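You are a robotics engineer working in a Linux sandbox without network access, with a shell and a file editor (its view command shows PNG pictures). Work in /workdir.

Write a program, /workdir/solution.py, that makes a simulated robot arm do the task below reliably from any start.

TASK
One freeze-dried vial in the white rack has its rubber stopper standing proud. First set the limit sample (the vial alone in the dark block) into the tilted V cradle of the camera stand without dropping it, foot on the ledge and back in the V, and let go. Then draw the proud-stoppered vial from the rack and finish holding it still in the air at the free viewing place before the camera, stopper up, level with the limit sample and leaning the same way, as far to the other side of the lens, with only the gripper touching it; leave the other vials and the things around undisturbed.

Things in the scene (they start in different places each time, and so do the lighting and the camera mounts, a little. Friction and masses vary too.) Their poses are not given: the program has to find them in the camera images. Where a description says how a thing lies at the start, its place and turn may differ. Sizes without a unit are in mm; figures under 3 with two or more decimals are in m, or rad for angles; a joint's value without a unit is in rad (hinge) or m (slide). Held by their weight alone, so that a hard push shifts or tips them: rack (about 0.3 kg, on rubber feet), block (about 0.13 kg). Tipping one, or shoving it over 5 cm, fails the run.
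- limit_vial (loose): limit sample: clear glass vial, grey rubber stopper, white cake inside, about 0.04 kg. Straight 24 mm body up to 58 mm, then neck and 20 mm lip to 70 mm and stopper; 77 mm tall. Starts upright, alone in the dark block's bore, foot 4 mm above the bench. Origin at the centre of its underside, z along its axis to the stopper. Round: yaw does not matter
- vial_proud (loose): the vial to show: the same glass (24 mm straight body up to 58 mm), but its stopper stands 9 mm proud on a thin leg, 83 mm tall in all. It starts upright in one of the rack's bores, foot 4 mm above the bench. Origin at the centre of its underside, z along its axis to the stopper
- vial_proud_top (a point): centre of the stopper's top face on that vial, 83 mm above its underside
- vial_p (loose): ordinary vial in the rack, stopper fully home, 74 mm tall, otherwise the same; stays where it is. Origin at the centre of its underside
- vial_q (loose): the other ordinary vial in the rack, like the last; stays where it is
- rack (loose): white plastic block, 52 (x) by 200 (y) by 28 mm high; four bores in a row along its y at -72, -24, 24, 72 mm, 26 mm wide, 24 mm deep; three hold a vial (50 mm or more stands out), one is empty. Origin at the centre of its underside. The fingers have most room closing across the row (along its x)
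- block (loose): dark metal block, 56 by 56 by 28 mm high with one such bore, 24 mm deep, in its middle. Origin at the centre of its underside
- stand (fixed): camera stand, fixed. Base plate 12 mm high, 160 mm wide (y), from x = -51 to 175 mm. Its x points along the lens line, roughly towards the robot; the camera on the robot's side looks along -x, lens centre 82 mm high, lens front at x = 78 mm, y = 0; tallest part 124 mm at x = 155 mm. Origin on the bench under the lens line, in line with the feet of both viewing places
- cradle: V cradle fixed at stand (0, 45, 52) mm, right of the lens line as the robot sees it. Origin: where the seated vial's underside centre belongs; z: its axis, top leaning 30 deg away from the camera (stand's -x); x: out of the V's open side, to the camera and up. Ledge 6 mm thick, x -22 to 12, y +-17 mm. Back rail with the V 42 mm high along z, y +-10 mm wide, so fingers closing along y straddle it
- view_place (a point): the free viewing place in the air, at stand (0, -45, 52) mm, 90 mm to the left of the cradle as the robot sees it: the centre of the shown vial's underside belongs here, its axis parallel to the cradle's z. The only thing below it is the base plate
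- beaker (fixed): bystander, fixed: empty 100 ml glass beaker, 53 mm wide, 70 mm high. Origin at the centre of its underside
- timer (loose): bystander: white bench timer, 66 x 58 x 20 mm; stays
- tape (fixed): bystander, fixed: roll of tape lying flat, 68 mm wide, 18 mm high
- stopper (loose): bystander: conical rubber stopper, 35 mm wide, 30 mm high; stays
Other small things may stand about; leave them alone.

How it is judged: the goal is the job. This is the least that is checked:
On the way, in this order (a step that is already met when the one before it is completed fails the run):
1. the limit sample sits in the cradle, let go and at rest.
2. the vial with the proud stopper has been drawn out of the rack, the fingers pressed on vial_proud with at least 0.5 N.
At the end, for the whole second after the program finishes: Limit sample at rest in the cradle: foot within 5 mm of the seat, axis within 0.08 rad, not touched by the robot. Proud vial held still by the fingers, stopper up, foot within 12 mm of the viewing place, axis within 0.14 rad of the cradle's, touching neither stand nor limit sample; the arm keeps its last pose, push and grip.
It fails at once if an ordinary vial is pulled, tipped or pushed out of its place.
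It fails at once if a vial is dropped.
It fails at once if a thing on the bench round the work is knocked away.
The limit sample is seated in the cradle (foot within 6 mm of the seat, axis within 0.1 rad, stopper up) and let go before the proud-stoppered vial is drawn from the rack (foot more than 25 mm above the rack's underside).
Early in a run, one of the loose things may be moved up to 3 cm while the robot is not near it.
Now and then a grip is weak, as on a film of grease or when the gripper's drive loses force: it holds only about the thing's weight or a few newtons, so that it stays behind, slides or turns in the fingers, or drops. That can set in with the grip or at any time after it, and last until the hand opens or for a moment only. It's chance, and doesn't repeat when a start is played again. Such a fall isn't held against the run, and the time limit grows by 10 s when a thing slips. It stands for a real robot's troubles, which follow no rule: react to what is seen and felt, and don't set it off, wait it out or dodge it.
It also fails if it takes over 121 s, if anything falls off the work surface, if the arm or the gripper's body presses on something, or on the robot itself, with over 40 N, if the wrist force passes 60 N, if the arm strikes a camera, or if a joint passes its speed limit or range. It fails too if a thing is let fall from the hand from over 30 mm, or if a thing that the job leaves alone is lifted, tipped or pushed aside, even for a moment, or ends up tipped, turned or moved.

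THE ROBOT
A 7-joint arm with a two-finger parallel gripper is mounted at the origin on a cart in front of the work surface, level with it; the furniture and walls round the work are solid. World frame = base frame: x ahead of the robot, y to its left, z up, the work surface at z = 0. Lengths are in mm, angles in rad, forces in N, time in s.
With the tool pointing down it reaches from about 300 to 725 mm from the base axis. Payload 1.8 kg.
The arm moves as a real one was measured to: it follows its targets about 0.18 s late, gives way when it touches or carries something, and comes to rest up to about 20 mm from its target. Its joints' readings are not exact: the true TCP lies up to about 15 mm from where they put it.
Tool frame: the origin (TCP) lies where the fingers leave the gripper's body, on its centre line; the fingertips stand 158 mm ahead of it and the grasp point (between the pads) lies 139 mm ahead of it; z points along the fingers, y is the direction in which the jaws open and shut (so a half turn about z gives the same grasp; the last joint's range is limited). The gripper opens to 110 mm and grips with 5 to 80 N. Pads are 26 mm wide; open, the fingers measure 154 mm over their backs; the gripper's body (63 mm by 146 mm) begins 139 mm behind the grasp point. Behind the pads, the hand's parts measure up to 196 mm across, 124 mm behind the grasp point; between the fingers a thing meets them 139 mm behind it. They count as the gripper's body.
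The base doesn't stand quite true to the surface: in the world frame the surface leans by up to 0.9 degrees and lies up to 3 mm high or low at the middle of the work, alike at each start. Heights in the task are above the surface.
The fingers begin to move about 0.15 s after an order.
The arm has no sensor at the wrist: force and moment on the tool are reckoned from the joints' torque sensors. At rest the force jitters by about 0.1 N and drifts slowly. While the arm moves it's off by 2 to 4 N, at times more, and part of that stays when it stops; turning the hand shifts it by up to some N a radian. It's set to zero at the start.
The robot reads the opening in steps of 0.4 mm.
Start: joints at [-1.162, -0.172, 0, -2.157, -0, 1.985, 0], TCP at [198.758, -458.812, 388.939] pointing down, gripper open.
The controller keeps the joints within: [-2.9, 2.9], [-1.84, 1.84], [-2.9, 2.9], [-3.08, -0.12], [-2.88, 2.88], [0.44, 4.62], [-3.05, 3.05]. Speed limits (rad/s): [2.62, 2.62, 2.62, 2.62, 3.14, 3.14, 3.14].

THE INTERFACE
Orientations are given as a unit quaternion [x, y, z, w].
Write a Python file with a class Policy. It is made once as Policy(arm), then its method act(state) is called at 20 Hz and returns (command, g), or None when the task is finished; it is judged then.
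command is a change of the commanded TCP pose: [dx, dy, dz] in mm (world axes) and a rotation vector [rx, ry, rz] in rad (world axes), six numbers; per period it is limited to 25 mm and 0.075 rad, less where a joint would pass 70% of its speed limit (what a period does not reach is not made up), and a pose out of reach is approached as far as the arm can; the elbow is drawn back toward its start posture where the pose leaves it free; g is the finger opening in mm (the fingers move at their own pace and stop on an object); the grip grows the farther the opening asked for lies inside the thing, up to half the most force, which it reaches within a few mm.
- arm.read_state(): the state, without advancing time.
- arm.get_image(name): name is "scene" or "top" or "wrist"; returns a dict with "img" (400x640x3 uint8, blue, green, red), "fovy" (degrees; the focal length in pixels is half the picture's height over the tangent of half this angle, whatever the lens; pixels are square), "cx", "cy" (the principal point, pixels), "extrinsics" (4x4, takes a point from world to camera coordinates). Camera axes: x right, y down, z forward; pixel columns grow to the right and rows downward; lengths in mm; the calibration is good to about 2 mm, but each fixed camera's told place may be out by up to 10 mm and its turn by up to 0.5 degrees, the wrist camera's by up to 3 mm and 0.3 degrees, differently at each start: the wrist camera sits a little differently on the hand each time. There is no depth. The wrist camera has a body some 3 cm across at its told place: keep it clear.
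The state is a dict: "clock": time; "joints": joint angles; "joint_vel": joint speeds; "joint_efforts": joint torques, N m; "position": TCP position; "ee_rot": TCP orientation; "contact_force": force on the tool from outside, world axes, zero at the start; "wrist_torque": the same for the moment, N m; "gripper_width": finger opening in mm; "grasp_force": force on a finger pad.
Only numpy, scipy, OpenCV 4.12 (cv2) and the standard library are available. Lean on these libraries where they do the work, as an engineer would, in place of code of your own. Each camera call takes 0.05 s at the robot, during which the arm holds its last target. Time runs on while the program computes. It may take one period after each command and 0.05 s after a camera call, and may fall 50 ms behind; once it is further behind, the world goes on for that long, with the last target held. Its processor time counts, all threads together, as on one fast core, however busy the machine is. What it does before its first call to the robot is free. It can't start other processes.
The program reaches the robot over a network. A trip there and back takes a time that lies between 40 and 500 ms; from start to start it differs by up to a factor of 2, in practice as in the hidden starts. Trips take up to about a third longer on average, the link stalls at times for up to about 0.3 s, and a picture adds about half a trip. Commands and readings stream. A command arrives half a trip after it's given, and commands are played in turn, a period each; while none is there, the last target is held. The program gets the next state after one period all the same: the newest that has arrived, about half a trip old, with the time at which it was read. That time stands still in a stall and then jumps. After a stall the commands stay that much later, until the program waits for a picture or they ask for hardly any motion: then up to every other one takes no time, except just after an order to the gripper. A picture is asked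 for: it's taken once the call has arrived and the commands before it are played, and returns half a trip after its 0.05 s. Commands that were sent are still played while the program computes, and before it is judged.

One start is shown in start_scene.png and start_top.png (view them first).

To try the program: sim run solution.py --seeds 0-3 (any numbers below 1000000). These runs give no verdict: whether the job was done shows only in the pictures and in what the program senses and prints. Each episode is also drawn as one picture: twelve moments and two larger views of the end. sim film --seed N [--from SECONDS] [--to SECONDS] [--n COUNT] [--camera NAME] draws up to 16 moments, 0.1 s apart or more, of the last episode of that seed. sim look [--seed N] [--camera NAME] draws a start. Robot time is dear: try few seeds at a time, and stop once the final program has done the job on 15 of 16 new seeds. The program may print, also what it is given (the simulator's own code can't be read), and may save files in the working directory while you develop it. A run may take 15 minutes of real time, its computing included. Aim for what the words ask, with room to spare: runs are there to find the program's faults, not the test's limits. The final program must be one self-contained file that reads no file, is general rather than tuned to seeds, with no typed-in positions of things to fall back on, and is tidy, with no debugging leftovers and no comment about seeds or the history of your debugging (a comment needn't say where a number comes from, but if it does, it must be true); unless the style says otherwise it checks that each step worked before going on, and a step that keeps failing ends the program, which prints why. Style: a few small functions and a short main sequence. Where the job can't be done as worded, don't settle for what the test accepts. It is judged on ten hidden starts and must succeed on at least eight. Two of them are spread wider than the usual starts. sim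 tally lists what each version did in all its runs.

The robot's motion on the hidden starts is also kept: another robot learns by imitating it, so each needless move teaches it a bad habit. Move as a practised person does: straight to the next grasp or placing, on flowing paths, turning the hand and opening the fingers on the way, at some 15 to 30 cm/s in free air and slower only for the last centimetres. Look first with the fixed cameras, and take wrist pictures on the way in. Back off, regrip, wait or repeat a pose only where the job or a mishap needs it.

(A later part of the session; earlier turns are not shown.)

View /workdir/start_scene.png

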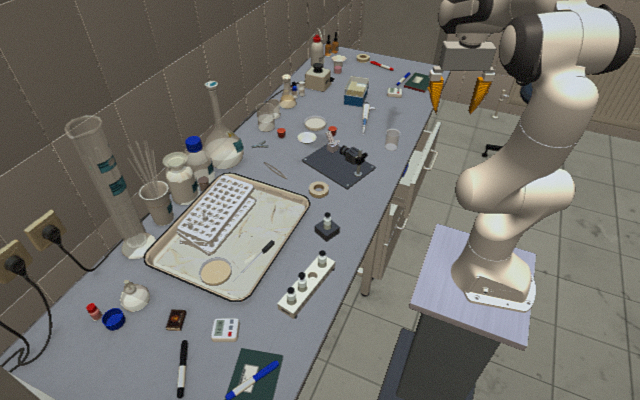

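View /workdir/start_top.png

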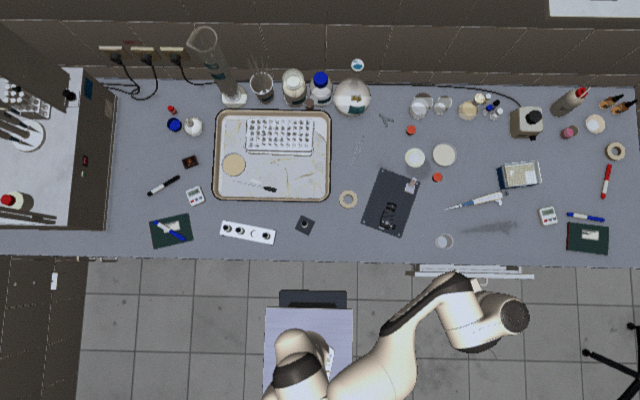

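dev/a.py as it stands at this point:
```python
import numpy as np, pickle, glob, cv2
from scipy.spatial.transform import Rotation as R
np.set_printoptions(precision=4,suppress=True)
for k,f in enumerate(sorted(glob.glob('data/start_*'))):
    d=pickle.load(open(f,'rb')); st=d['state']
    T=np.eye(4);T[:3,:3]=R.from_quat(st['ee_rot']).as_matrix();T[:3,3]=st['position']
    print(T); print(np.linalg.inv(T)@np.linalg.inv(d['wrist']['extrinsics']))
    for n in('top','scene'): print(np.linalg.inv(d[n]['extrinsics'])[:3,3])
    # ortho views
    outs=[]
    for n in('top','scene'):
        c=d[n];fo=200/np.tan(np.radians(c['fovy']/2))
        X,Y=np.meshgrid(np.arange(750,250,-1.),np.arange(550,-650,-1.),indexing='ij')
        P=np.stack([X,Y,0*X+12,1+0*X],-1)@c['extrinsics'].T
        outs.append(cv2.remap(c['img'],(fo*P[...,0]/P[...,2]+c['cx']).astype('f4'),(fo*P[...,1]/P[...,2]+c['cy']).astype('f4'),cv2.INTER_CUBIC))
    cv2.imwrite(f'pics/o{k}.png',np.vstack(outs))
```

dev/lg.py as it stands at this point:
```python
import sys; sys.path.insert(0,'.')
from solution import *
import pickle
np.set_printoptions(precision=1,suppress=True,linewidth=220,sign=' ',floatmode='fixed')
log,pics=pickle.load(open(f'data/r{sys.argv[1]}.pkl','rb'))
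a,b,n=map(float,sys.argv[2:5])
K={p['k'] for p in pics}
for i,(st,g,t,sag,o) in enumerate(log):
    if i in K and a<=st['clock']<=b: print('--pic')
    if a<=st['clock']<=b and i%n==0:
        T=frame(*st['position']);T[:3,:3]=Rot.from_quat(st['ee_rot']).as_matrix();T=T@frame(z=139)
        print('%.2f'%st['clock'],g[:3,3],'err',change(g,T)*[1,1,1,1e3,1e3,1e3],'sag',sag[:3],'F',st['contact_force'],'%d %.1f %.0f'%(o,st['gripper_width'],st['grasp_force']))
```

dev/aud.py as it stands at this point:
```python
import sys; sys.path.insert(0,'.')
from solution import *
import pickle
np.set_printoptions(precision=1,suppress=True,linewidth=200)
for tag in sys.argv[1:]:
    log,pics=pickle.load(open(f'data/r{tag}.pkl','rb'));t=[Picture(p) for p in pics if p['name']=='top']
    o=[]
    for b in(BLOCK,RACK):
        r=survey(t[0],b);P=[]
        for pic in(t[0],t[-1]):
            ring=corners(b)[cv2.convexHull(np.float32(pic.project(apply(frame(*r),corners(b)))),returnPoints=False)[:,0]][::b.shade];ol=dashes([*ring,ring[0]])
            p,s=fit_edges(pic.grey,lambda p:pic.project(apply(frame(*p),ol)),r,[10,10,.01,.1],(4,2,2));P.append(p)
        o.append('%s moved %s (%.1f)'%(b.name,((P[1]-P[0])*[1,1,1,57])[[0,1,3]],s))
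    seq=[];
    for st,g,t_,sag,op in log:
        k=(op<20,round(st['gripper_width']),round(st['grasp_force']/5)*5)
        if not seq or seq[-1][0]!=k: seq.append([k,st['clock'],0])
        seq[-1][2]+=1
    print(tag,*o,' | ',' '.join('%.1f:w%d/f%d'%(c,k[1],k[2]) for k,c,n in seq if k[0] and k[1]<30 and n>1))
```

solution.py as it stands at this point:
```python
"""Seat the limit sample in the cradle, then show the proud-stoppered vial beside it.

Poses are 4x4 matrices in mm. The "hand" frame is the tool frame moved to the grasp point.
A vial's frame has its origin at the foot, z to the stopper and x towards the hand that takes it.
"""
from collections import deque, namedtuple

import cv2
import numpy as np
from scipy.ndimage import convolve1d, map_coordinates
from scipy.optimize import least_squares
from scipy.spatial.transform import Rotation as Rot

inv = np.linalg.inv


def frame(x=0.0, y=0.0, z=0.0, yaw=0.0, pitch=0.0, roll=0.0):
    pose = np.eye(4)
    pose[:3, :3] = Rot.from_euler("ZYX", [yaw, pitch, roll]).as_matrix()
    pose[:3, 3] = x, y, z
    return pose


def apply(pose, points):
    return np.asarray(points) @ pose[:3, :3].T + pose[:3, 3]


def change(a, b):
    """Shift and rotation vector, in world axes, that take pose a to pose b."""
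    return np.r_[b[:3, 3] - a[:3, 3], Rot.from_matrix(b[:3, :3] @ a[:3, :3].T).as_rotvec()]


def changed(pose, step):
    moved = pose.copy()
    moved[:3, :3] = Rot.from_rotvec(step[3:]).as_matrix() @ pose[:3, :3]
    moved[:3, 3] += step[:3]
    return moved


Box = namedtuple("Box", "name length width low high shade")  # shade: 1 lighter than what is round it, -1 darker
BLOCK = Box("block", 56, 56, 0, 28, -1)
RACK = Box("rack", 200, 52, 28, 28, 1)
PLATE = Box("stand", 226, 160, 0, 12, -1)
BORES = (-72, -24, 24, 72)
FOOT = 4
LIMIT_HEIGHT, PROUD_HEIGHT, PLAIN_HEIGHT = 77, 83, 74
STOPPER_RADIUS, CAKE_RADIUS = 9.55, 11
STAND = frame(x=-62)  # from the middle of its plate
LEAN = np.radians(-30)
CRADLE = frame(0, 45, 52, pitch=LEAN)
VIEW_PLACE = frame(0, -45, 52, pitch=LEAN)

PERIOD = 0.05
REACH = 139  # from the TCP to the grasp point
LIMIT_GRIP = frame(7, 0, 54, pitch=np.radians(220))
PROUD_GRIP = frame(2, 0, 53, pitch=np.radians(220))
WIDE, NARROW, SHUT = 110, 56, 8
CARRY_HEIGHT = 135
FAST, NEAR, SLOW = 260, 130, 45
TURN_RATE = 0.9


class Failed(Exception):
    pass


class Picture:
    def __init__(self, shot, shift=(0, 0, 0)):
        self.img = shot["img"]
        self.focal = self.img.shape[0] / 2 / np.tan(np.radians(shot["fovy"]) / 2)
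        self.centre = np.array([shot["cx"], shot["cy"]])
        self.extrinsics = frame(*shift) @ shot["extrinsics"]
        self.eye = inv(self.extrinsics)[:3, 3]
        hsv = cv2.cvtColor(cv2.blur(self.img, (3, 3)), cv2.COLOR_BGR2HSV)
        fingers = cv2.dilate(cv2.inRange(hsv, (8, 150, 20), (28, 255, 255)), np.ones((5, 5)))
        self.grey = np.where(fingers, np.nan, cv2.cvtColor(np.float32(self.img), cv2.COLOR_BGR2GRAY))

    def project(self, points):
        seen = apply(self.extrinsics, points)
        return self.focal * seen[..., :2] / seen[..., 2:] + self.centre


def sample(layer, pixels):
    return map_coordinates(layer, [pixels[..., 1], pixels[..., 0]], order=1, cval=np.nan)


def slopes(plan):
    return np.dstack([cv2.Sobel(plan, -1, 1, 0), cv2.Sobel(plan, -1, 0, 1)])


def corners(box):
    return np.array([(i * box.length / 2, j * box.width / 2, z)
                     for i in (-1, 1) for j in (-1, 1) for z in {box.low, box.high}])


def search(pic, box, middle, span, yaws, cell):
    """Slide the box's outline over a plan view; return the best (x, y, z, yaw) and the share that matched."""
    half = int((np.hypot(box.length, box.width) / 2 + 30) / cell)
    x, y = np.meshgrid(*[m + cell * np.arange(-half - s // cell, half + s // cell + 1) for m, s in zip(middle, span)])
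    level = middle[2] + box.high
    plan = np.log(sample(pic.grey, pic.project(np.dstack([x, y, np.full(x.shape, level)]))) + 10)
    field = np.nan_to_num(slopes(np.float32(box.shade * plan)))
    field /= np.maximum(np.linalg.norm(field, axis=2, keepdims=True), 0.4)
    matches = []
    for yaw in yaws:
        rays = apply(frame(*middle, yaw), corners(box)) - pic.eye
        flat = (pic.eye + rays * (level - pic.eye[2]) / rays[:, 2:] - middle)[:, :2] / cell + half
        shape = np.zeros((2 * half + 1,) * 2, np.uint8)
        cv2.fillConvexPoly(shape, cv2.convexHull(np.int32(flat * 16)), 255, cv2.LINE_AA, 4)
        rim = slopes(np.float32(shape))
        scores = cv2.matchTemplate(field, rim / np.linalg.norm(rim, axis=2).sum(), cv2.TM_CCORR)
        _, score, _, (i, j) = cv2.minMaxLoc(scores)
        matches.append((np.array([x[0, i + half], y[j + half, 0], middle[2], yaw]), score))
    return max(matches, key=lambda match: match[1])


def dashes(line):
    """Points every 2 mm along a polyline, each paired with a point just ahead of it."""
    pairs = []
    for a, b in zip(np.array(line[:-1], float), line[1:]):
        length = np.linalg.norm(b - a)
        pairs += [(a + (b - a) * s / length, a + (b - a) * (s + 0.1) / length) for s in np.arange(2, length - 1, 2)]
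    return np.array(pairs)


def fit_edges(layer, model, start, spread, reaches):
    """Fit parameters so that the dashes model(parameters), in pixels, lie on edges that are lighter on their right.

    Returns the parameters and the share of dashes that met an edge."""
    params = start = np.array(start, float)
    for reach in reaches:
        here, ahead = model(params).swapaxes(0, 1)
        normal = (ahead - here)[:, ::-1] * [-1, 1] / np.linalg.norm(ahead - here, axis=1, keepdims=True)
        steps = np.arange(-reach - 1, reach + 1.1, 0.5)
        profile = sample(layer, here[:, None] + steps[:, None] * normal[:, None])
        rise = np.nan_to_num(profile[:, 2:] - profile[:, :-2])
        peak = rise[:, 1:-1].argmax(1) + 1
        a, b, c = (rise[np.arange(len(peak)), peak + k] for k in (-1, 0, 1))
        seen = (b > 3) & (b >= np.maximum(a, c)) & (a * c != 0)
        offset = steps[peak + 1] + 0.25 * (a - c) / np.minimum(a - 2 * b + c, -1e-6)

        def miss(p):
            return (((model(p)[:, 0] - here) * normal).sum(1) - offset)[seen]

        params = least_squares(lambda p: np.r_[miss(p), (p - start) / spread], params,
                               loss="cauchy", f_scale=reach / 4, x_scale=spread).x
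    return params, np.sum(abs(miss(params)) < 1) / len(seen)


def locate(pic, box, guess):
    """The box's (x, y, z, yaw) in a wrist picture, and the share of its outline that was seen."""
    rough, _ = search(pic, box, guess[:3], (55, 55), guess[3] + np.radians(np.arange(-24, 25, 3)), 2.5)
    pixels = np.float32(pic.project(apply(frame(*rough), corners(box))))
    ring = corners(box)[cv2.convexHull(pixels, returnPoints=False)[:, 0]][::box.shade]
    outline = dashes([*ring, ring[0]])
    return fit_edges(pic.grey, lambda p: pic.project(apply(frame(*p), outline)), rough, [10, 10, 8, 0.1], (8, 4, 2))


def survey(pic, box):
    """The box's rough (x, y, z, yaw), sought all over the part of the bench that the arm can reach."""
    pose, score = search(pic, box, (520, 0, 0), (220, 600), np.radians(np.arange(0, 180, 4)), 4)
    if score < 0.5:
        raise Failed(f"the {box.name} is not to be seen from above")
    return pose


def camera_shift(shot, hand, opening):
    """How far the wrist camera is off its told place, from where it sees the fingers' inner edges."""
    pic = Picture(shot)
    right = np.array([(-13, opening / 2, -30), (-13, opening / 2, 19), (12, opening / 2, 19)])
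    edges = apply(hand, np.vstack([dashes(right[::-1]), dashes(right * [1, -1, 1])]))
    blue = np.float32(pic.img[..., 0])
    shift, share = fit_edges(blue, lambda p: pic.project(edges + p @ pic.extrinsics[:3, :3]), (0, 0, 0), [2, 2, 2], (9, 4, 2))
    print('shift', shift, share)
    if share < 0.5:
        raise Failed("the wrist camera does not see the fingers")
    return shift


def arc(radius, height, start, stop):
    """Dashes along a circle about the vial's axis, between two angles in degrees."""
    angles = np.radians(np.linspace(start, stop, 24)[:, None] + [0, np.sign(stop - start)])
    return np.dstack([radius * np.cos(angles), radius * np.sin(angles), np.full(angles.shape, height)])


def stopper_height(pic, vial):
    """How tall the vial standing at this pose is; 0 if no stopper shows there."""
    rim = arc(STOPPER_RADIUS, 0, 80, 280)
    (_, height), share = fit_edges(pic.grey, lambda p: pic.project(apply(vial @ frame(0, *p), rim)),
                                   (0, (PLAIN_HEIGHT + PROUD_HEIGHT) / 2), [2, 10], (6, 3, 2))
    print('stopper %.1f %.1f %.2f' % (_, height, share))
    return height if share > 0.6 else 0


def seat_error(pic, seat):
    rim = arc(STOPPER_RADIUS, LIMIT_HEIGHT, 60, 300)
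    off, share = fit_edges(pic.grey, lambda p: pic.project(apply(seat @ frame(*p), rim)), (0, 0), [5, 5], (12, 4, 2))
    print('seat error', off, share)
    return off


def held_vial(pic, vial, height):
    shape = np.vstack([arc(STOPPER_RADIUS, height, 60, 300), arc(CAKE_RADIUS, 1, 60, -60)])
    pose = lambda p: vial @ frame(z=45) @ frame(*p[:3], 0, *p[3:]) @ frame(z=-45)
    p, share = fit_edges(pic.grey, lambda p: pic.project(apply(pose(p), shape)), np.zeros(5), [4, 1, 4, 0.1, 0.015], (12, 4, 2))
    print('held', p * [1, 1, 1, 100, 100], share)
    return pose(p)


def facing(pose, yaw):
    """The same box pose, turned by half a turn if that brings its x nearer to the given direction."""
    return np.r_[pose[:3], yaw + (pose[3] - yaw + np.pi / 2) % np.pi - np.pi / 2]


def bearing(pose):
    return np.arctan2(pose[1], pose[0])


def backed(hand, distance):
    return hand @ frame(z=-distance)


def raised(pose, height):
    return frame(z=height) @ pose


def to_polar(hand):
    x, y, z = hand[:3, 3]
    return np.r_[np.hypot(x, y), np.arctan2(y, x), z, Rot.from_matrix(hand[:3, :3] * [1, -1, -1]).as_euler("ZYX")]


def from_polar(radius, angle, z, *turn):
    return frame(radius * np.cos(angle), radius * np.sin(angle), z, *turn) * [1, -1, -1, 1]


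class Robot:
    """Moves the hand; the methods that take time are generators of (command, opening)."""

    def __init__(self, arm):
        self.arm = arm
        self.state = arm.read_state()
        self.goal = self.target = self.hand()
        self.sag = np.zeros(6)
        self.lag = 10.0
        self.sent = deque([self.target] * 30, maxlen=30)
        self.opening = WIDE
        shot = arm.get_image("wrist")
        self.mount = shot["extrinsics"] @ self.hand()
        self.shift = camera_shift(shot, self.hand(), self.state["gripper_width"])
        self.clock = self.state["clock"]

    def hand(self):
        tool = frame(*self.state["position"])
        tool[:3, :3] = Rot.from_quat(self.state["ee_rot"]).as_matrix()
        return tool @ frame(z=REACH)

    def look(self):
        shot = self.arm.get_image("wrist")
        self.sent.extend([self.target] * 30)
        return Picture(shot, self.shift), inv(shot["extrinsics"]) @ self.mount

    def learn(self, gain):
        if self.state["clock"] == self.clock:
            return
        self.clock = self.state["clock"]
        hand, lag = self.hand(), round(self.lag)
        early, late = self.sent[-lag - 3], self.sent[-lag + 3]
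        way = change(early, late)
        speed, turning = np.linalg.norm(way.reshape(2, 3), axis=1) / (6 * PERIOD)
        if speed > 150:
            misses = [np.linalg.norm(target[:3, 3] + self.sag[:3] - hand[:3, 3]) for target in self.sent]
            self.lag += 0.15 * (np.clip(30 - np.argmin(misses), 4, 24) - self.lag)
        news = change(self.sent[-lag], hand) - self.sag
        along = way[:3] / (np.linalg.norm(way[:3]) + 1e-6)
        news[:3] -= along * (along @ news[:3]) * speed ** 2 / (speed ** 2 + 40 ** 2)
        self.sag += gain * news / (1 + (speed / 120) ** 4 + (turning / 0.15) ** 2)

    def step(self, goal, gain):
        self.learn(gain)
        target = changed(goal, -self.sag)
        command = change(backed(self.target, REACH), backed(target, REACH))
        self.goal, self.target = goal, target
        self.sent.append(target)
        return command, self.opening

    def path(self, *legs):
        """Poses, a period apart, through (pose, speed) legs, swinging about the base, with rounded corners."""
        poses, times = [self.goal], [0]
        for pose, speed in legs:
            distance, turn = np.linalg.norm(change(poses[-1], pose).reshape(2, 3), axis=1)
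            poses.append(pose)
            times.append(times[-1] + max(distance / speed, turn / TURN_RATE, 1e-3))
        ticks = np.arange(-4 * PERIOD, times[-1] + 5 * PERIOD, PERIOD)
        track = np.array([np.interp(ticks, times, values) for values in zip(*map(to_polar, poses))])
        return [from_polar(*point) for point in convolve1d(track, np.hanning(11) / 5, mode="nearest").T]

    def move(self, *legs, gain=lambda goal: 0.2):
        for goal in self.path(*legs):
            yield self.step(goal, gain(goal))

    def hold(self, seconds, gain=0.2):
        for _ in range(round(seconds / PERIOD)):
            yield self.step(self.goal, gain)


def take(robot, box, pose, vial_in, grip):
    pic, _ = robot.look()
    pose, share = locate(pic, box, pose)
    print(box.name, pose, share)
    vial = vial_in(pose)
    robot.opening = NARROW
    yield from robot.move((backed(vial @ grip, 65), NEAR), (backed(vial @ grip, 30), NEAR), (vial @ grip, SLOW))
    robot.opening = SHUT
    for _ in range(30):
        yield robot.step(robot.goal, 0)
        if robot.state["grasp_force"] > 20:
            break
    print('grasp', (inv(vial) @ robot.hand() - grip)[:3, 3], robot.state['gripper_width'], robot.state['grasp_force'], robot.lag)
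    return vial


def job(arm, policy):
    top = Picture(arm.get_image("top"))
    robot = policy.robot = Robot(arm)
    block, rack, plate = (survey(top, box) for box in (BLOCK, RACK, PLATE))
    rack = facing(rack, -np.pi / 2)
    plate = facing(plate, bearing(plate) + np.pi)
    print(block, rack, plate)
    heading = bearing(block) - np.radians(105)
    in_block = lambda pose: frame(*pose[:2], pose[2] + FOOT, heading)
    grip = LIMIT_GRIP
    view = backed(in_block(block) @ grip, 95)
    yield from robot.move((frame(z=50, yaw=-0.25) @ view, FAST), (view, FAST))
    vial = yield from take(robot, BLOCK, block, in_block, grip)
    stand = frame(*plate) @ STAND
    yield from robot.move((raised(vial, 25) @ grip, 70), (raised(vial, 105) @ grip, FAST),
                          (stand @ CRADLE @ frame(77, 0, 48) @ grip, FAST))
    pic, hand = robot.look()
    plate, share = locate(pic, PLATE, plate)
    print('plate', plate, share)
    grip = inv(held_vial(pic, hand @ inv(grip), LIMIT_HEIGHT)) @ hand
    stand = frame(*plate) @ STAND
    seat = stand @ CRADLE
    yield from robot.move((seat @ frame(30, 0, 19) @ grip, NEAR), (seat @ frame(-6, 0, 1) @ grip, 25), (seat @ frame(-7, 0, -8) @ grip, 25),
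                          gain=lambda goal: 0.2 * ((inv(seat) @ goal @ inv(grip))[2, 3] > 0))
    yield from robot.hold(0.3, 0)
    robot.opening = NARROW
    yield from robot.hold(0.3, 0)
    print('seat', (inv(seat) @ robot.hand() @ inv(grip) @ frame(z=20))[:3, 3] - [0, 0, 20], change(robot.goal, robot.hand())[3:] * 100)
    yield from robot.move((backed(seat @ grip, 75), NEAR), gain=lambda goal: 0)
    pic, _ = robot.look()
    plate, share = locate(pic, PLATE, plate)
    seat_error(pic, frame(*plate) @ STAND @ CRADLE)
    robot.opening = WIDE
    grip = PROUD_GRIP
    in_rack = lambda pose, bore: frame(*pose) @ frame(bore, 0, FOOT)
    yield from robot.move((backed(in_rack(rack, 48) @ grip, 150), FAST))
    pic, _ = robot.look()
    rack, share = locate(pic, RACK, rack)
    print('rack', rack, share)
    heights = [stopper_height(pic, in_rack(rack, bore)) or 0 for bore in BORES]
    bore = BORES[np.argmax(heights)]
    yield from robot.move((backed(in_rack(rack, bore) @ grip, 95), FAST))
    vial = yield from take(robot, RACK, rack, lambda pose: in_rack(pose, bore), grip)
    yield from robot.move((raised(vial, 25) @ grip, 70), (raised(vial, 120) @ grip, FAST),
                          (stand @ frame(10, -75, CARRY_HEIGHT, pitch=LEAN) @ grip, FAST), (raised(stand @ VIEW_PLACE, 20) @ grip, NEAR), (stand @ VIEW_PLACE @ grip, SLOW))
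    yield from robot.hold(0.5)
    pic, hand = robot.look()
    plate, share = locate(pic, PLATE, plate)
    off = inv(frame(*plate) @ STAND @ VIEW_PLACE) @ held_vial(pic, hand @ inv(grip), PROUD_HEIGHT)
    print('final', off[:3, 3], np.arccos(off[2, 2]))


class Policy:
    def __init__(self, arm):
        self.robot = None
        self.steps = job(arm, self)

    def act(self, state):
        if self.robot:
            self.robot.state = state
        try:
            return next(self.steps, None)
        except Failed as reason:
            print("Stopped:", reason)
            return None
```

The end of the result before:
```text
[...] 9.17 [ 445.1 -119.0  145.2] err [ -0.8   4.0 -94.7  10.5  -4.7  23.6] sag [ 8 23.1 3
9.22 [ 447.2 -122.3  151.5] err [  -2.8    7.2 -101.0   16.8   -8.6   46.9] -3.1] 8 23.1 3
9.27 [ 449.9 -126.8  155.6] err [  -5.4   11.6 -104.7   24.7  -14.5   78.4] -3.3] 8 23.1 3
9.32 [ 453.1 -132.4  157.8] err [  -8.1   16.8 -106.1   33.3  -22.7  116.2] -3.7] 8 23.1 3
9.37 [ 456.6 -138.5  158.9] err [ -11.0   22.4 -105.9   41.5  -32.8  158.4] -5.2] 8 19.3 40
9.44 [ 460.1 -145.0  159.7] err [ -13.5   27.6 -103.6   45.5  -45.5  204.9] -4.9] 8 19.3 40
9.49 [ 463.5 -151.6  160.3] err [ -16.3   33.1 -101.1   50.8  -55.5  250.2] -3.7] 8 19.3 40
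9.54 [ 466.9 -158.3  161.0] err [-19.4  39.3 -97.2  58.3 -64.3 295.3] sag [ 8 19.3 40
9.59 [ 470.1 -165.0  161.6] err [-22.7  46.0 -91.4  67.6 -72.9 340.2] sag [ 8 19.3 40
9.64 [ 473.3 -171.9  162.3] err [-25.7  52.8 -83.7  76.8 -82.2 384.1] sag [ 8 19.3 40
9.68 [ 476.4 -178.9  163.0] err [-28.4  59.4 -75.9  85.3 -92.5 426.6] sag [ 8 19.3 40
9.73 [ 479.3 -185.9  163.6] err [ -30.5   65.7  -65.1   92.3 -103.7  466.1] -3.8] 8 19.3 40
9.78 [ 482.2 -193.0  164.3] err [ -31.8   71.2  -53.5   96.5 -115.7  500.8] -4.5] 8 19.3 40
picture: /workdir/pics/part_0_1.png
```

```bash
cd /workdir; cat > solution.py <<'E'
"""Seat the limit sample in the cradle, then show the proud-stoppered vial beside it.

Poses are 4x4 matrices in mm. The hand's frame is the tool frame moved to the grasp point.
A vial's frame has its origin at the foot, z towards the stopper and x towards the hand.
A grip is the hand's pose in the vial's frame.
"""
from collections import deque, namedtuple
from itertools import product

import cv2
import numpy as np
from numpy.linalg import inv, norm
from scipy.ndimage import convolve1d, map_coordinates
from scipy.optimize import least_squares
from scipy.spatial.transform import Rotation as Rot


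class Failed(Exception):
    """A step did not work; the text says why."""


# ---------------------------------------------------------------- poses

def frame(x=0.0, y=0.0, z=0.0, yaw=0.0, pitch=0.0, roll=0.0):
    """A pose, or a stack of poses if given arrays."""
    values = np.stack(np.broadcast_arrays(x, y, z, yaw, pitch, roll), -1)
    pose = np.tile(np.eye(4), values.shape[:-1] + (1, 1))
    pose[..., :3, :3] = Rot.from_euler("ZYX", values[..., 3:]).as_matrix()
    pose[..., :3, 3] = values[..., :3]
    return pose


def apply(pose, points):
    return points @ pose[..., :3, :3].swapaxes(-1, -2) + pose[..., None, :3, 3]


def change(a, b):
    """The shift and the rotation vector, in world axes, that take pose a to pose b."""
    return np.array([b[:3, 3] - a[:3, 3], Rot.from_matrix(b[:3, :3] @ a[:3, :3].T).as_rotvec()])


def backed(hand, distance):
    return hand @ frame(z=-distance)


def raised(pose, height):
    return frame(z=height) @ pose


def bearing(vector):
    return np.arctan2(vector[1], vector[0])


def to_polar(hand):
    place, turn = hand[:3, 3], Rot.from_matrix(hand[:3, :3] * [1, -1, -1])
    return np.r_[norm(place[:2]), bearing(place), place[2], turn.as_euler("ZYX")]


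def from_polar(radius, angle, z, *turn):
    return frame(radius * np.cos(angle), radius * np.sin(angle), z, *turn) * [1, -1, -1, 1]


# ---------------------------------------------------------------- the things and the robot

Box = namedtuple("Box", "name length width low high shade")  # shade: 1 lighter than its ground, -1 darker
BLOCK = Box("block", 56, 56, 0, 28, -1)
RACK = Box("rack", 200, 52, 28, 28, 1)  # its white top face only
PLATE = Box("stand", 226, 160, 0, 12, -1)
BORES = [frame(x, 0, 4) for x in (-72, -24, 24, 72)]
STAND = frame(x=-62)  # from the middle of its plate
CRADLE = STAND @ frame(0, 45, 52, pitch=np.radians(-30))
VIEW_PLACE = frame(y=-90) @ CRADLE
STOPPER_RADIUS, CAKE_RADIUS = 9.55, 11

# The hand leans 40 degrees on the vial, so it is nearly upright, and within reach, at the stand.
# On the limit sample it sits further back, which keeps the fingertips off the cradle's rail.
Vial = namedtuple("Vial", "name height grip")
LIMIT = Vial("limit sample", 77, frame(7, 0, 54, pitch=np.radians(220)))
PROUD = Vial("proud vial", 83, frame(1, 0, 53, pitch=np.radians(220)))
PLAIN_HEIGHT = 74

PERIOD = 0.05
REACH = 139  # from the TCP to the grasp point
WIDE, NARROW, SHUT = 110, 56, 8
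FAST, NEAR, SLOW, CREEP = 260, 130, 45, 25  # mm/s
TURN_RATE = 0.9
TRIES = 3


# ---------------------------------------------------------------- seeing

class Picture:
    """A calibrated picture; its grey layer is NaN where the orange fingers hide the view."""

    def __init__(self, shot, shift=(0, 0, 0)):
        self.colour = shot["img"]
        self.focal = self.colour.shape[0] / 2 / np.tan(np.radians(shot["fovy"]) / 2)
        self.centre = np.array([shot["cx"], shot["cy"]])
        self.extrinsics = frame(*shift) @ shot["extrinsics"]
        hsv = cv2.cvtColor(cv2.blur(self.colour, (3, 3)), cv2.COLOR_BGR2HSV)
        fingers = cv2.dilate(cv2.inRange(hsv, (8, 150, 20), (28, 255, 255)), np.ones((5, 5)))
        self.grey = np.where(fingers, np.nan, cv2.cvtColor(np.float32(self.colour), cv2.COLOR_BGR2GRAY))

    def project(self, pose, points):
        seen = apply(self.extrinsics @ pose, points)
        return self.focal * seen[..., :2] / seen[..., 2:] + self.centre


def sample(layer, pixels):
    return map_coordinates(layer, [pixels[..., 1], pixels[..., 0]], order=1, cval=np.nan)


def dashes(line):
    """Points every 2 mm along a polyline, each paired with a point just ahead of it."""
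    return np.array([(a + (b - a) * s / norm(b - a), a + (b - a) * (s + 0.1) / norm(b - a))
                     for a, b in zip(line, line[1:]) for s in np.arange(2, norm(b - a) - 1, 2)])


def arc(radius, height, start, stop):
    """Dashes along a circle about z, between two angles in degrees."""
    angles = np.radians(np.linspace(start, stop, 24)[:, None] + [0, np.sign(stop - start)])
    return np.dstack([radius * np.cos(angles), radius * np.sin(angles), np.full(angles.shape, height)])


def across(pixels):
    """Where projected dashes lie, and the unit steps to their right."""
    along = pixels[..., 1, :] - pixels[..., 0, :]
    return pixels[..., 0, :], along[..., ::-1] * [-1, 1] / norm(along, axis=-1, keepdims=True)


def fit_edges(layer, model, start, spread, reaches):
    """Fit parameters so that the projected dashes, model(parameters), lie on edges that are lighter to their right.

    Returns the parameters and the share of the dashes that met an edge."""
    params = start = np.array(start, float)
    for reach in reaches:
        here, right = across(model(params))
        steps = np.arange(-reach - 1, reach + 1.1, 0.5)
        profile = sample(layer, here[:, None] + steps[:, None] * right[:, None])
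        rise = np.nan_to_num(profile[:, 2:] - profile[:, :-2])
        peak = rise[:, 1:-1].argmax(1) + 1
        a, b, c = (rise[np.arange(len(peak)), peak + k] for k in (-1, 0, 1))
        seen = (b > 3) & (b >= np.maximum(a, c)) & (a * c != 0)
        offset = steps[peak + 1] + 0.25 * (a - c) / np.minimum(a - 2 * b + c, -1e-6)

        def miss(p):
            return (((model(p)[:, 0] - here) * right).sum(1) - offset)[seen]

        params = least_squares(lambda p: np.r_[miss(p), (p - start) / spread], params,
                               loss="cauchy", f_scale=reach / 4, x_scale=spread, xtol=1e-4).x
    return params, np.sum(abs(miss(params)) < 1) / len(seen)


def fit_shape(pic, shape, pose_of, ranges, spread):
    """Try every combination of parameters for the best contrast across the shape's dashes, then fit that one."""
    grid = np.array(list(product(*ranges)), float)
    here, right = across(pic.project(pose_of(*grid.T)[:, None], shape))
    contrast = np.log((sample(pic.grey, here + 1.5 * right) + 5) / (sample(pic.grey, here - 1.5 * right) + 5))
    start = grid[np.nansum(contrast.clip(0, 0.4), axis=1).argmax()]
    return fit_edges(pic.grey, lambda p: pic.project(pose_of(*p), shape), start, spread, (3, 2))


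def corners(box):
    return np.array(list(product((-box.length / 2, box.length / 2), (-box.width / 2, box.width / 2), {box.low, box.high})))


def slopes(plan):
    return np.dstack([cv2.Sobel(np.float32(plan), -1, 1, 0), cv2.Sobel(np.float32(plan), -1, 0, 1)])


def search(pic, box, middle, span, yaws, cell):
    """Slide the box's outline over a plan view; return the best (x, y, z, yaw) and the share that matched."""
    half = int((np.hypot(box.length, box.width) / 2 + 30) / cell)
    x, y = np.meshgrid(*[m + cell * np.arange(-half - s // cell, half + s // cell + 1) for m, s in zip(middle, span)])
    level, eye = middle[2] + box.high, inv(pic.extrinsics)[:3, 3]
    plan = sample(pic.grey, pic.project(frame(z=level), np.dstack([x, y, 0 * x])))
    field = np.nan_to_num(slopes(box.shade * np.log(plan + 10)))
    field /= np.maximum(norm(field, axis=2, keepdims=True), 0.4)
    matches = []
    for yaw in yaws:
        rays = apply(frame(*middle, yaw), corners(box)) - eye
        flat = (eye + rays * (level - eye[2]) / rays[:, 2:] - middle)[:, :2] / cell + half
        blank = np.zeros((2 * half + 1, 2 * half + 1), np.uint8)
        rim = slopes(cv2.fillConvexPoly(blank, cv2.convexHull(np.int32(flat * 16)), 255, cv2.LINE_AA, 4))
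        _, score, _, (i, j) = cv2.minMaxLoc(cv2.matchTemplate(field, rim / norm(rim, axis=2).sum(), cv2.TM_CCORR))
        matches.append((np.array([x[0, i + half], y[j + half, 0], middle[2], yaw]), score))
    return max(matches, key=lambda match: match[1])


def survey(pic, box, heading):
    """The box's rough pose, sought all over the bench in front of the robot, with its x towards the heading."""
    pose, share = search(pic, box, (520, 0, 0), (220, 600), heading + np.radians(np.arange(-90, 90, 5)), 4)
    print('survey', box.name, pose, round(share, 2))
    if share < 0.5:
        raise Failed(f"the {box.name} cannot be seen from above")
    return frame(*pose)


def locate(pic, box, guess, doubt):
    """The box's exact pose, from a wrist picture; the guess may be off by doubt mm and half as many degrees."""
    yaws = bearing(guess[:, 0]) + np.radians(np.linspace(-doubt / 2, doubt / 2, doubt // 8 * 2 + 1))
    rough, _ = search(pic, box, guess[:3, 3], (doubt, doubt), yaws, 2.5)
    hull = cv2.convexHull(np.float32(pic.project(frame(*rough), corners(box))), returnPoints=False)[::box.shade, 0]
    outline = dashes(corners(box)[[*hull, hull[0]]])
    pose, share = fit_edges(pic.grey, lambda p: pic.project(frame(*p), outline), rough, [10, 10, 8, 0.1], (8, 4, 2))
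    print('locate', box.name, pose, round(share, 2))
    if share < 0.15:
        raise Failed(f"the wrist camera does not find the {box.name}")
    return frame(*pose)


def camera_shift(shot, hand, opening):
    """How far the wrist camera is off its told place, from where it sees the fingers' inner edges."""
    pic = Picture(shot)
    pad = np.array([(12, opening / 2, 19), (-13, opening / 2, 19), (-13, opening / 2, -30)])
    edges = np.vstack([dashes(pad), dashes(pad[::-1] * [1, -1, 1])])
    shift, share = fit_edges(np.float32(pic.colour[..., 0]),
                             lambda p: pic.project(frame(*p @ pic.extrinsics[:3, :3]) @ hand, edges),
                             (0, 0, 0), [2, 2, 2], (9, 4, 2))
    if share < 0.5:
        raise Failed("the wrist camera does not see the fingers")
    return shift


def proud_bore(pic, rack):
    """The bore whose vial is tallest."""
    heights = []
    for bore in BORES:
        (_, height), share = fit_shape(pic, arc(STOPPER_RADIUS, 0, 80, 280), lambda y, z: rack @ bore @ frame(0, y, z),
                                       [range(-2, 3), range(68, 90)], [2, 10])
        print('  stopper %.1f %.1f %.2f' % (_, height, share))
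        heights.append(height if share > 0.6 else 0)
    if max(heights) < (PLAIN_HEIGHT + PROUD.height) / 2:
        raise Failed("no stopper in the rack stands proud")
    return BORES[np.argmax(heights)]


def stopper_offset(pic, vial, pose):
    """How far the stopper lies, in x and y, from where it would be with the vial at this pose; None if it is not there."""
    offset, share = fit_shape(pic, arc(STOPPER_RADIUS, vial.height, 60, 300), lambda x, y: pose @ frame(x, y),
                              [range(-12, 13)] * 2, [5, 5])
    print('  offset', offset, round(share, 2))
    return offset if share > 0.55 else None


def measure_grip(pic, hand, vial):
    """How the vial really lies in the fingers, from its stopper and its foot; None if it is not there."""
    def pose_of(x, y, z, pitch, roll):
        return hand @ inv(vial.grip) @ frame(x, y, 45, 0, pitch, roll) @ frame(z=z - 45)

    shape = np.vstack([arc(STOPPER_RADIUS, vial.height, 60, 300), arc(CAKE_RADIUS, 1, 60, -60)])
    ranges = [[-1], [0], np.arange(-36, 10, 1.5), np.arange(-0.36, 0.6, 0.02), [0]]
    params, share = fit_shape(pic, shape, pose_of, ranges, [1.5, 1, 5, 0.1, 0.015])
    print('  grip', params * [1, 1, 1, 100, 100], round(share, 2))
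    return inv(pose_of(*params)) @ hand if share > 0.4 else None


# ---------------------------------------------------------------- moving

class Robot:
    """The hand and its camera. Methods that take time are generators of (command, opening).

    Friction and gravity leave the soft arm some millimetres off its target. This sag is learnt
    by comparing the readings with the targets sent a lag earlier, and is taken off each new target."""

    def __init__(self, arm):
        self.arm = arm
        self.state = arm.read_state()
        self.goal = self.target = self.hand()
        self.opening = WIDE
        self.sag = np.zeros((2, 3))
        self.lag = 11.0  # periods
        self.sent = deque([self.target] * 30, maxlen=30)
        self.clock = self.state["clock"]
        shot = arm.get_image("wrist")
        self.mount = shot["extrinsics"] @ self.hand()
        self.shift = camera_shift(shot, self.hand(), self.state["gripper_width"])

    def hand(self):
        tool = frame(*self.state["position"])
        tool[:3, :3] = Rot.from_quat(self.state["ee_rot"]).as_matrix()
        return tool @ frame(z=REACH)

    def holds(self):
        return self.state["gripper_width"] > 13

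    def holds_firmly(self):
        return 17 < self.state["gripper_width"] < 28 and self.state["grasp_force"] > 15

    def look(self):
        """A wrist picture, and the hand's pose when it was taken."""
        shot = self.arm.get_image("wrist")
        self.sent.extend([self.target] * 30)
        self.clock = self.state["clock"]
        return Picture(shot, self.shift), inv(shot["extrinsics"]) @ self.mount

    def learn(self):
        hand, lag = self.hand(), round(self.lag)
        way = change(self.sent[-lag - 3], self.sent[-lag + 3])
        speed, turning = norm(way, axis=1) / (6 * PERIOD)
        if speed > 150:
            misses = [norm(target[:3, 3] + self.sag[0] - hand[:3, 3]) for target in self.sent]
            self.lag += 0.15 * (np.clip(len(misses) - np.argmin(misses), 4, 24) - self.lag)
        news = change(self.sent[-lag], hand) - self.sag
        along = way[0] / (norm(way[0]) + 1e-6)
        news[0] -= along * (along @ news[0]) * speed ** 2 / (speed ** 2 + SLOW ** 2)  # mostly timing, when fast
        self.sag += 0.2 * news / (1 + (speed / NEAR) ** 4 + (turning / 0.15) ** 2)

    def step(self, goal, free=True):
        """One period towards the goal; the sag is only learnt from fresh readings of a hand that touches nothing."""
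        if free and self.state["clock"] > self.clock:
            self.learn()
        self.clock = self.state["clock"]
        target = frame(*goal[:3, 3] - self.sag[0])
        target[:3, :3] = Rot.from_rotvec(-self.sag[1]).as_matrix() @ goal[:3, :3]
        command = change(backed(self.target, REACH), backed(target, REACH)).ravel()
        self.goal, self.target = goal, target
        self.sent.append(target)
        return command, self.opening

    def path(self, *legs):
        """Goals, a period apart, through (pose, speed) legs, swinging about the base and rounding the corners."""
        poses, times = [self.goal], [0]
        for pose, speed in legs:
            distance, turn = norm(change(poses[-1], pose), axis=1)
            poses.append(pose)
            times.append(times[-1] + max(distance / speed, turn / TURN_RATE, 1e-3))
        ticks = np.arange(-3 * PERIOD, times[-1] + 5 * PERIOD, PERIOD)
        track = np.array([np.interp(ticks, times, values) for values in zip(*map(to_polar, poses))])
        return from_polar(*convolve1d(track, np.hanning(11) / 5, mode="nearest"))

    def move(self, *legs, free=True):
        for goal in self.path(*legs):
            yield self.step(goal, free)

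    def hold(self, seconds, free=True, until=lambda: False):
        for _ in range(round(seconds / PERIOD)):
            if until():
                break
            yield self.step(self.goal, free)


# ---------------------------------------------------------------- the job

def draw(robot, vial, pose, onward):
    """Grasp the vial at this pose, lift it clear and carry it along the onward legs; tell whether it came along."""
    grasp = pose @ vial.grip
    robot.opening = NARROW
    yield from robot.move((backed(grasp, 65), NEAR), (backed(grasp, 30), NEAR), (grasp, SLOW))
    for _ in range(TRIES):
        robot.opening = SHUT
        yield from robot.hold(1.2, until=lambda: robot.state["gripper_width"] < 26 and robot.state["grasp_force"] > 15)
        print('grasp', (inv(pose) @ robot.hand() - vial.grip)[:3, 3], robot.state['gripper_width'], round(robot.lag, 1), robot.clock)
        for goal in robot.path((raised(grasp, 25), 70), (raised(grasp, 110), FAST), *onward):
            in_bore = norm(change(grasp, goal)[0]) < 25
            if not robot.holds():
                print('LOST', robot.clock)
                return False
            if in_bore and not robot.holds_firmly():
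                print('WEAK', robot.clock)
                break
            yield robot.step(goal, free=not in_bore)
        else:
            return True
        yield from robot.move((grasp, 70), free=False)
        robot.opening = NARROW
        yield from robot.hold(1.2, until=lambda: robot.state["gripper_width"] > 30)
    raise Failed(f"the fingers do not get a firm grip on the {vial.name}")


def fetch(robot, vial, box, box_pose, doubt, place_in, onward, via=()):
    """Take the vial from its bore, place_in(box pose), and carry it onward; try again if it stays behind."""
    for _ in range(TRIES):
        robot.opening = WIDE
        yield from robot.move(*via, (backed(place_in(box_pose) @ vial.grip, 95), FAST))
        pic, _ = robot.look()
        box_pose = locate(pic, box, box_pose, doubt)
        offset = stopper_offset(pic, vial, place_in(box_pose))
        if offset is None:
            raise Failed(f"the {vial.name} is not in the {box.name}")
        if (yield from draw(robot, vial, place_in(box_pose) @ frame(*offset * 0.7), onward)):
            return
        via = ()
    raise Failed(f"the {vial.name} keeps slipping from the fingers")


def set_in_cradle(robot, seat, grip):
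    """Bring the vial into the V, press it down on the ledge, let go and draw back."""
    def at(x, z):
        return seat @ frame(x, 0, z) @ grip

    yield from robot.move((at(28, 22), NEAR), (at(2, 2), CREEP), (at(-2, -9), CREEP))
    yield from robot.hold(0.1, free=False)
    robot.opening = NARROW
    yield from robot.hold(0.35, free=False)
    print('seat', (inv(seat) @ robot.hand() @ inv(grip) @ frame(z=20))[:3, 3] - [0, 0, 20], change(robot.goal, robot.hand())[1] * 100, robot.clock)
    yield from robot.move((backed(at(0, 0), 75), NEAR), free=False)


def job(robot):
    top = Picture(robot.arm.get_image("top"))
    block, rack, plate = survey(top, BLOCK, 0), survey(top, RACK, -np.pi / 2), survey(top, PLATE, np.pi)

    heading = bearing(block[:, 3]) - np.radians(105)
    in_block = lambda pose: frame(*pose[:3, 3], heading) @ frame(z=4)
    via = [(frame(z=50, yaw=-0.25) @ backed(in_block(block) @ LIMIT.grip, 95), FAST)]
    yield from fetch(robot, LIMIT, BLOCK, block, 56, in_block, [(plate @ CRADLE @ frame(75, 0, 55) @ LIMIT.grip, FAST)], via)
    pic, hand = robot.look()
    plate = locate(pic, PLATE, plate, 48)
    grip = measure_grip(pic, hand, LIMIT)
    if grip is None:
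        raise Failed("the limit sample is not in the fingers")
    yield from set_in_cradle(robot, plate @ CRADLE, grip)
    pic, _ = robot.look()
    stopper_offset(pic, LIMIT, locate(pic, PLATE, plate, 8) @ CRADLE)

    robot.opening = WIDE
    yield from robot.move((backed(rack @ frame(48, 0, 4) @ PROUD.grip, 150), FAST))
    pic, _ = robot.look()
    rack = locate(pic, RACK, rack, 56)
    bore = proud_bore(pic, rack)
    above = raised(plate @ VIEW_PLACE, 30) @ PROUD.grip
    yield from fetch(robot, PROUD, RACK, rack, 8, lambda pose: pose @ bore, [(frame(z=45, yaw=0.12) @ above, FAST), (above, NEAR)])
    for _ in range(TRIES):
        pic, hand = robot.look()
        plate = locate(pic, PLATE, plate, 8)
        grip = measure_grip(pic, hand, PROUD)
        if grip is None:
            raise Failed("the proud vial is not in the fingers")
        off = inv(plate @ VIEW_PLACE) @ hand @ inv(grip)
        print('final', off[:3, 3], round(np.arccos(off[2, 2]), 3), robot.clock)
        if norm(off[:3, 3]) < 6 and off[2, 2] > np.cos(0.07):
            return
        yield from robot.move((plate @ VIEW_PLACE @ grip, SLOW))
        yield from robot.hold(0.6)


class Policy:
    def __init__(self, arm):
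        cv2.setNumThreads(1)
        self.robot = Robot(arm)
        self.steps = job(self.robot)

    def act(self, state):
        self.robot.state = state
        try:
            return next(self.steps, None)
        except Failed as reason:
            print("Stopped:", reason)
            return None
E
python3 - <<'E'
s=open('solution.py').read()
s=s.replace('''    yield from robot.move((at(28, 22), NEAR), (at(2, 2), CREEP), (at(-2, -9), CREEP))
''','''    for goal in robot.path((at(28, 22), NEAR), (at(2, 2), CREEP), (at(-2, -9), CREEP)):
        yield robot.step(goal, free=(inv(seat) @ goal @ inv(grip))[2, 3] > -4)
''')
open('solution.py','w').write(s)
s=open('dev/lg.py').read()
s=s.replace("change(g,T)*[1,1,1,1e3,1e3,1e3]","change(g,T).ravel()*[1,1,1,1e3,1e3,1e3]").replace("sag[:3]","sag.ravel()[:3]")
open('dev/lg.py','w').write(s)
s=open('dev/aud.py').read()
s=s.replace("r=survey(t[0],b)","r=search(t[0],b,(520,0,0),(220,600),np.radians(np.arange(-90,90,5)),4)[0]").replace("pic.project(apply(frame(*r),corners(b)))","pic.project(frame(*r),corners(b))").replace("dashes([*ring,ring[0]])","dashes(np.array([*ring,ring[0]]))").replace("pic.project(apply(frame(*p),ol))","pic.project(frame(*p),ol)")
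open('dev/aud.py','w').write(s)
E
cat > dev/off.py <<'E'
import sys; sys.path.insert(0,'.')
from solution import *
import pickle,time
np.set_printoptions(precision=2,suppress=True,linewidth=200)
for tag in sys.argv[1:]:
    log,pics=pickle.load(open(f'data/r{tag}.pkl','rb'));w=[p for p in pics if p['name']=='wrist'];top=Picture([p for p in pics if p['name']=='top'][0])
    class A:
        i=-1
        def read_state(s): return w[0]['st']
        def get_image(s,n): s.i+=1; return w[s.i]
    r=Robot(A());t=time.process_time();block, rack, plate = survey(top, BLOCK, 0), survey(top, RACK, -np.pi / 2), survey(top, PLATE, np.pi);print(time.process_time()-t);t=time.process_time()
    pic,_=r.look();b=locate(pic,BLOCK,block,56);stopper_offset(pic,LIMIT,frame(*b[:3,3],bearing(b[:,3])-np.radians(105))@frame(z=4))
    pic,h=r.look();plate=locate(pic,PLATE,plate,48);measure_grip(pic,h,LIMIT)
    pic,h=r.look();stopper_offset(pic,LIMIT,locate(pic,PLATE,plate,8)@CRADLE)
    pic,h=r.look();rack=locate(pic,RACK,rack,56);bore=proud_bore(pic,rack)
    pic,h=r.look();rack=locate(pic,RACK,rack,8);stopper_offset(pic,PROUD,rack@bore)
    pic,h=r.look();locate(pic,PLATE,plate,8);measure_grip(pic,h,PROUD);print(time.process_time()-t)
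E
python3 dev/off.py 979751 035884 011707 002090
```

```text
survey block [424.   -16.     0.    -0.26] 0.82
survey rack [452.   256.     0.    -1.31] 0.86
survey stand [ 500.   -344.      0.      2.88] 0.81
0.582814106
locate block [431.21 -40.58  -4.76  -0.27] 0.93
  offset [-0.31  0.43] 1.0
locate stand [ 507.72 -376.22   -6.31    2.87] 0.53
  grip [ -0.93  -0.62  -6.05 -30.02  -4.99] 0.62
locate stand [ 507.04 -376.72   -6.72    2.87] 0.53
  offset [-1.55 -1.17] 1.0
locate rack [460.39 229.17  -2.77  -1.31] 0.99
  stopper 0.2 82.5 1.00
  stopper 0.1 74.0 1.00
  stopper 0.2 85.3 0.29
  stopper 0.2 74.3 1.00
locate rack [462.43 230.47   1.24  -1.31] 0.7
  offset [0.14 0.04] 1.0
locate stand [ 508.75 -374.96   -4.32    2.87] 0.37
  grip [ -1.2    0.18  -6.98 -30.59  -0.21] 0.33
0.40498823699999975
survey block [468.   -28.     0.    -0.09] 0.88
survey rack [440.   180.     0.    -1.75] 0.89
survey stand [ 488.   -352.      0.      2.53] 0.91
0.787401762
locate block [459.3  -41.    -5.07  -0.1 ] 0.94
  offset [-0.07  0.48] 1.0
locate stand [ 477.56 -369.39   -6.47    2.53] 0.47
  grip [-0.59 -0.04  1.19 -1.04 -1.01] 0.81
locate stand [ 476.87 -369.01   -6.89    2.53] 0.53
  offset [ 0.38 -0.78] 1.0
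locate rack [432.38 163.64  -0.44  -1.73] 0.97
  stopper 0.2 72.2 1.00
  stopper 0.3 81.7 0.83
  stopper 2.6 82.1 0.33
  stopper 0.3 73.1 1.00
locate rack [433.74 165.59   0.34  -1.73] 0.97
  offset [0.47 0.18] 1.0
locate stand [ 478.33 -367.23   -4.28    2.53] 0.36
  grip [-1.15  0.21  1.83 11.74  3.13] 0.44
0.47659166200000014
survey block [ 452.   -108.      0.     -0.61] 0.88
survey rack [440.    76.     0.    -1.57] 0.91
survey stand [ 512.   -356.      0.      2.53] 0.86
0.49780549900000004
locate block [ 446.09 -109.4    -5.72   -0.63] 0.92
  offset [-0.32  0.68] 1.0
locate stand [ 509.6  -362.41   -6.27    2.5 ] 0.5
  grip [-0.95 -0.01  1.53 -1.7  -0.49] 0.73
locate stand [ 509.15 -362.54   -7.11    2.5 ] 0.51
  offset [-0.05 -1.33] 1.0
locate rack [438.24  74.61  -4.1   -1.55] 0.98
  stopper 0.5 72.7 1.00
  stopper 0.6 73.3 0.83
  stopper 0.7 80.1 0.29
  stopper 0.7 83.1 1.00
locate rack [438.39  75.42  -4.35  -1.55] 0.95
  offset [-0.11  0.63] 1.0
locate stand [ 510.58 -361.17   -4.69    2.5 ] 0.32
  grip [-1.94  0.49  5.6   0.76  2.94] 0.67
0.3338488049999997
survey block [ 448.   -104.      0.     -1.13] 0.9
survey rack [412.   128.     0.    -1.66] 0.87
survey stand [ 500.   -296.      0.      2.62] 0.82
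0.5068125339999998
locate block [ 454.04 -120.93   -6.23   -1.15] 0.93
  offset [-0.51  0.42] 0.88
locate stand [ 511.98 -319.04   -5.77    2.63] 0.49
  grip [-1.29 -0.2   3.07 -0.92 -3.88] 0.88
locate stand [ 511.5  -319.49   -6.38    2.63] 0.5
  offset [-0.18 -1.27] 1.0
locate rack [415.83 111.21  -2.72  -1.64] 0.98
  stopper 0.3 81.8 1.00
  stopper 0.1 73.7 0.83
  stopper -0.6 82.8 0.29
  stopper 0.2 73.7 1.00
locate rack [418.52 111.89   1.13  -1.64] 0.67
  offset [0.44 0.17] 1.0
locate stand [ 512.98 -317.91   -4.42    2.63] 0.35
  grip [ -0.96   0.17  -2.23 -21.97  -0.13] 0.15
0.5387085909999998
```

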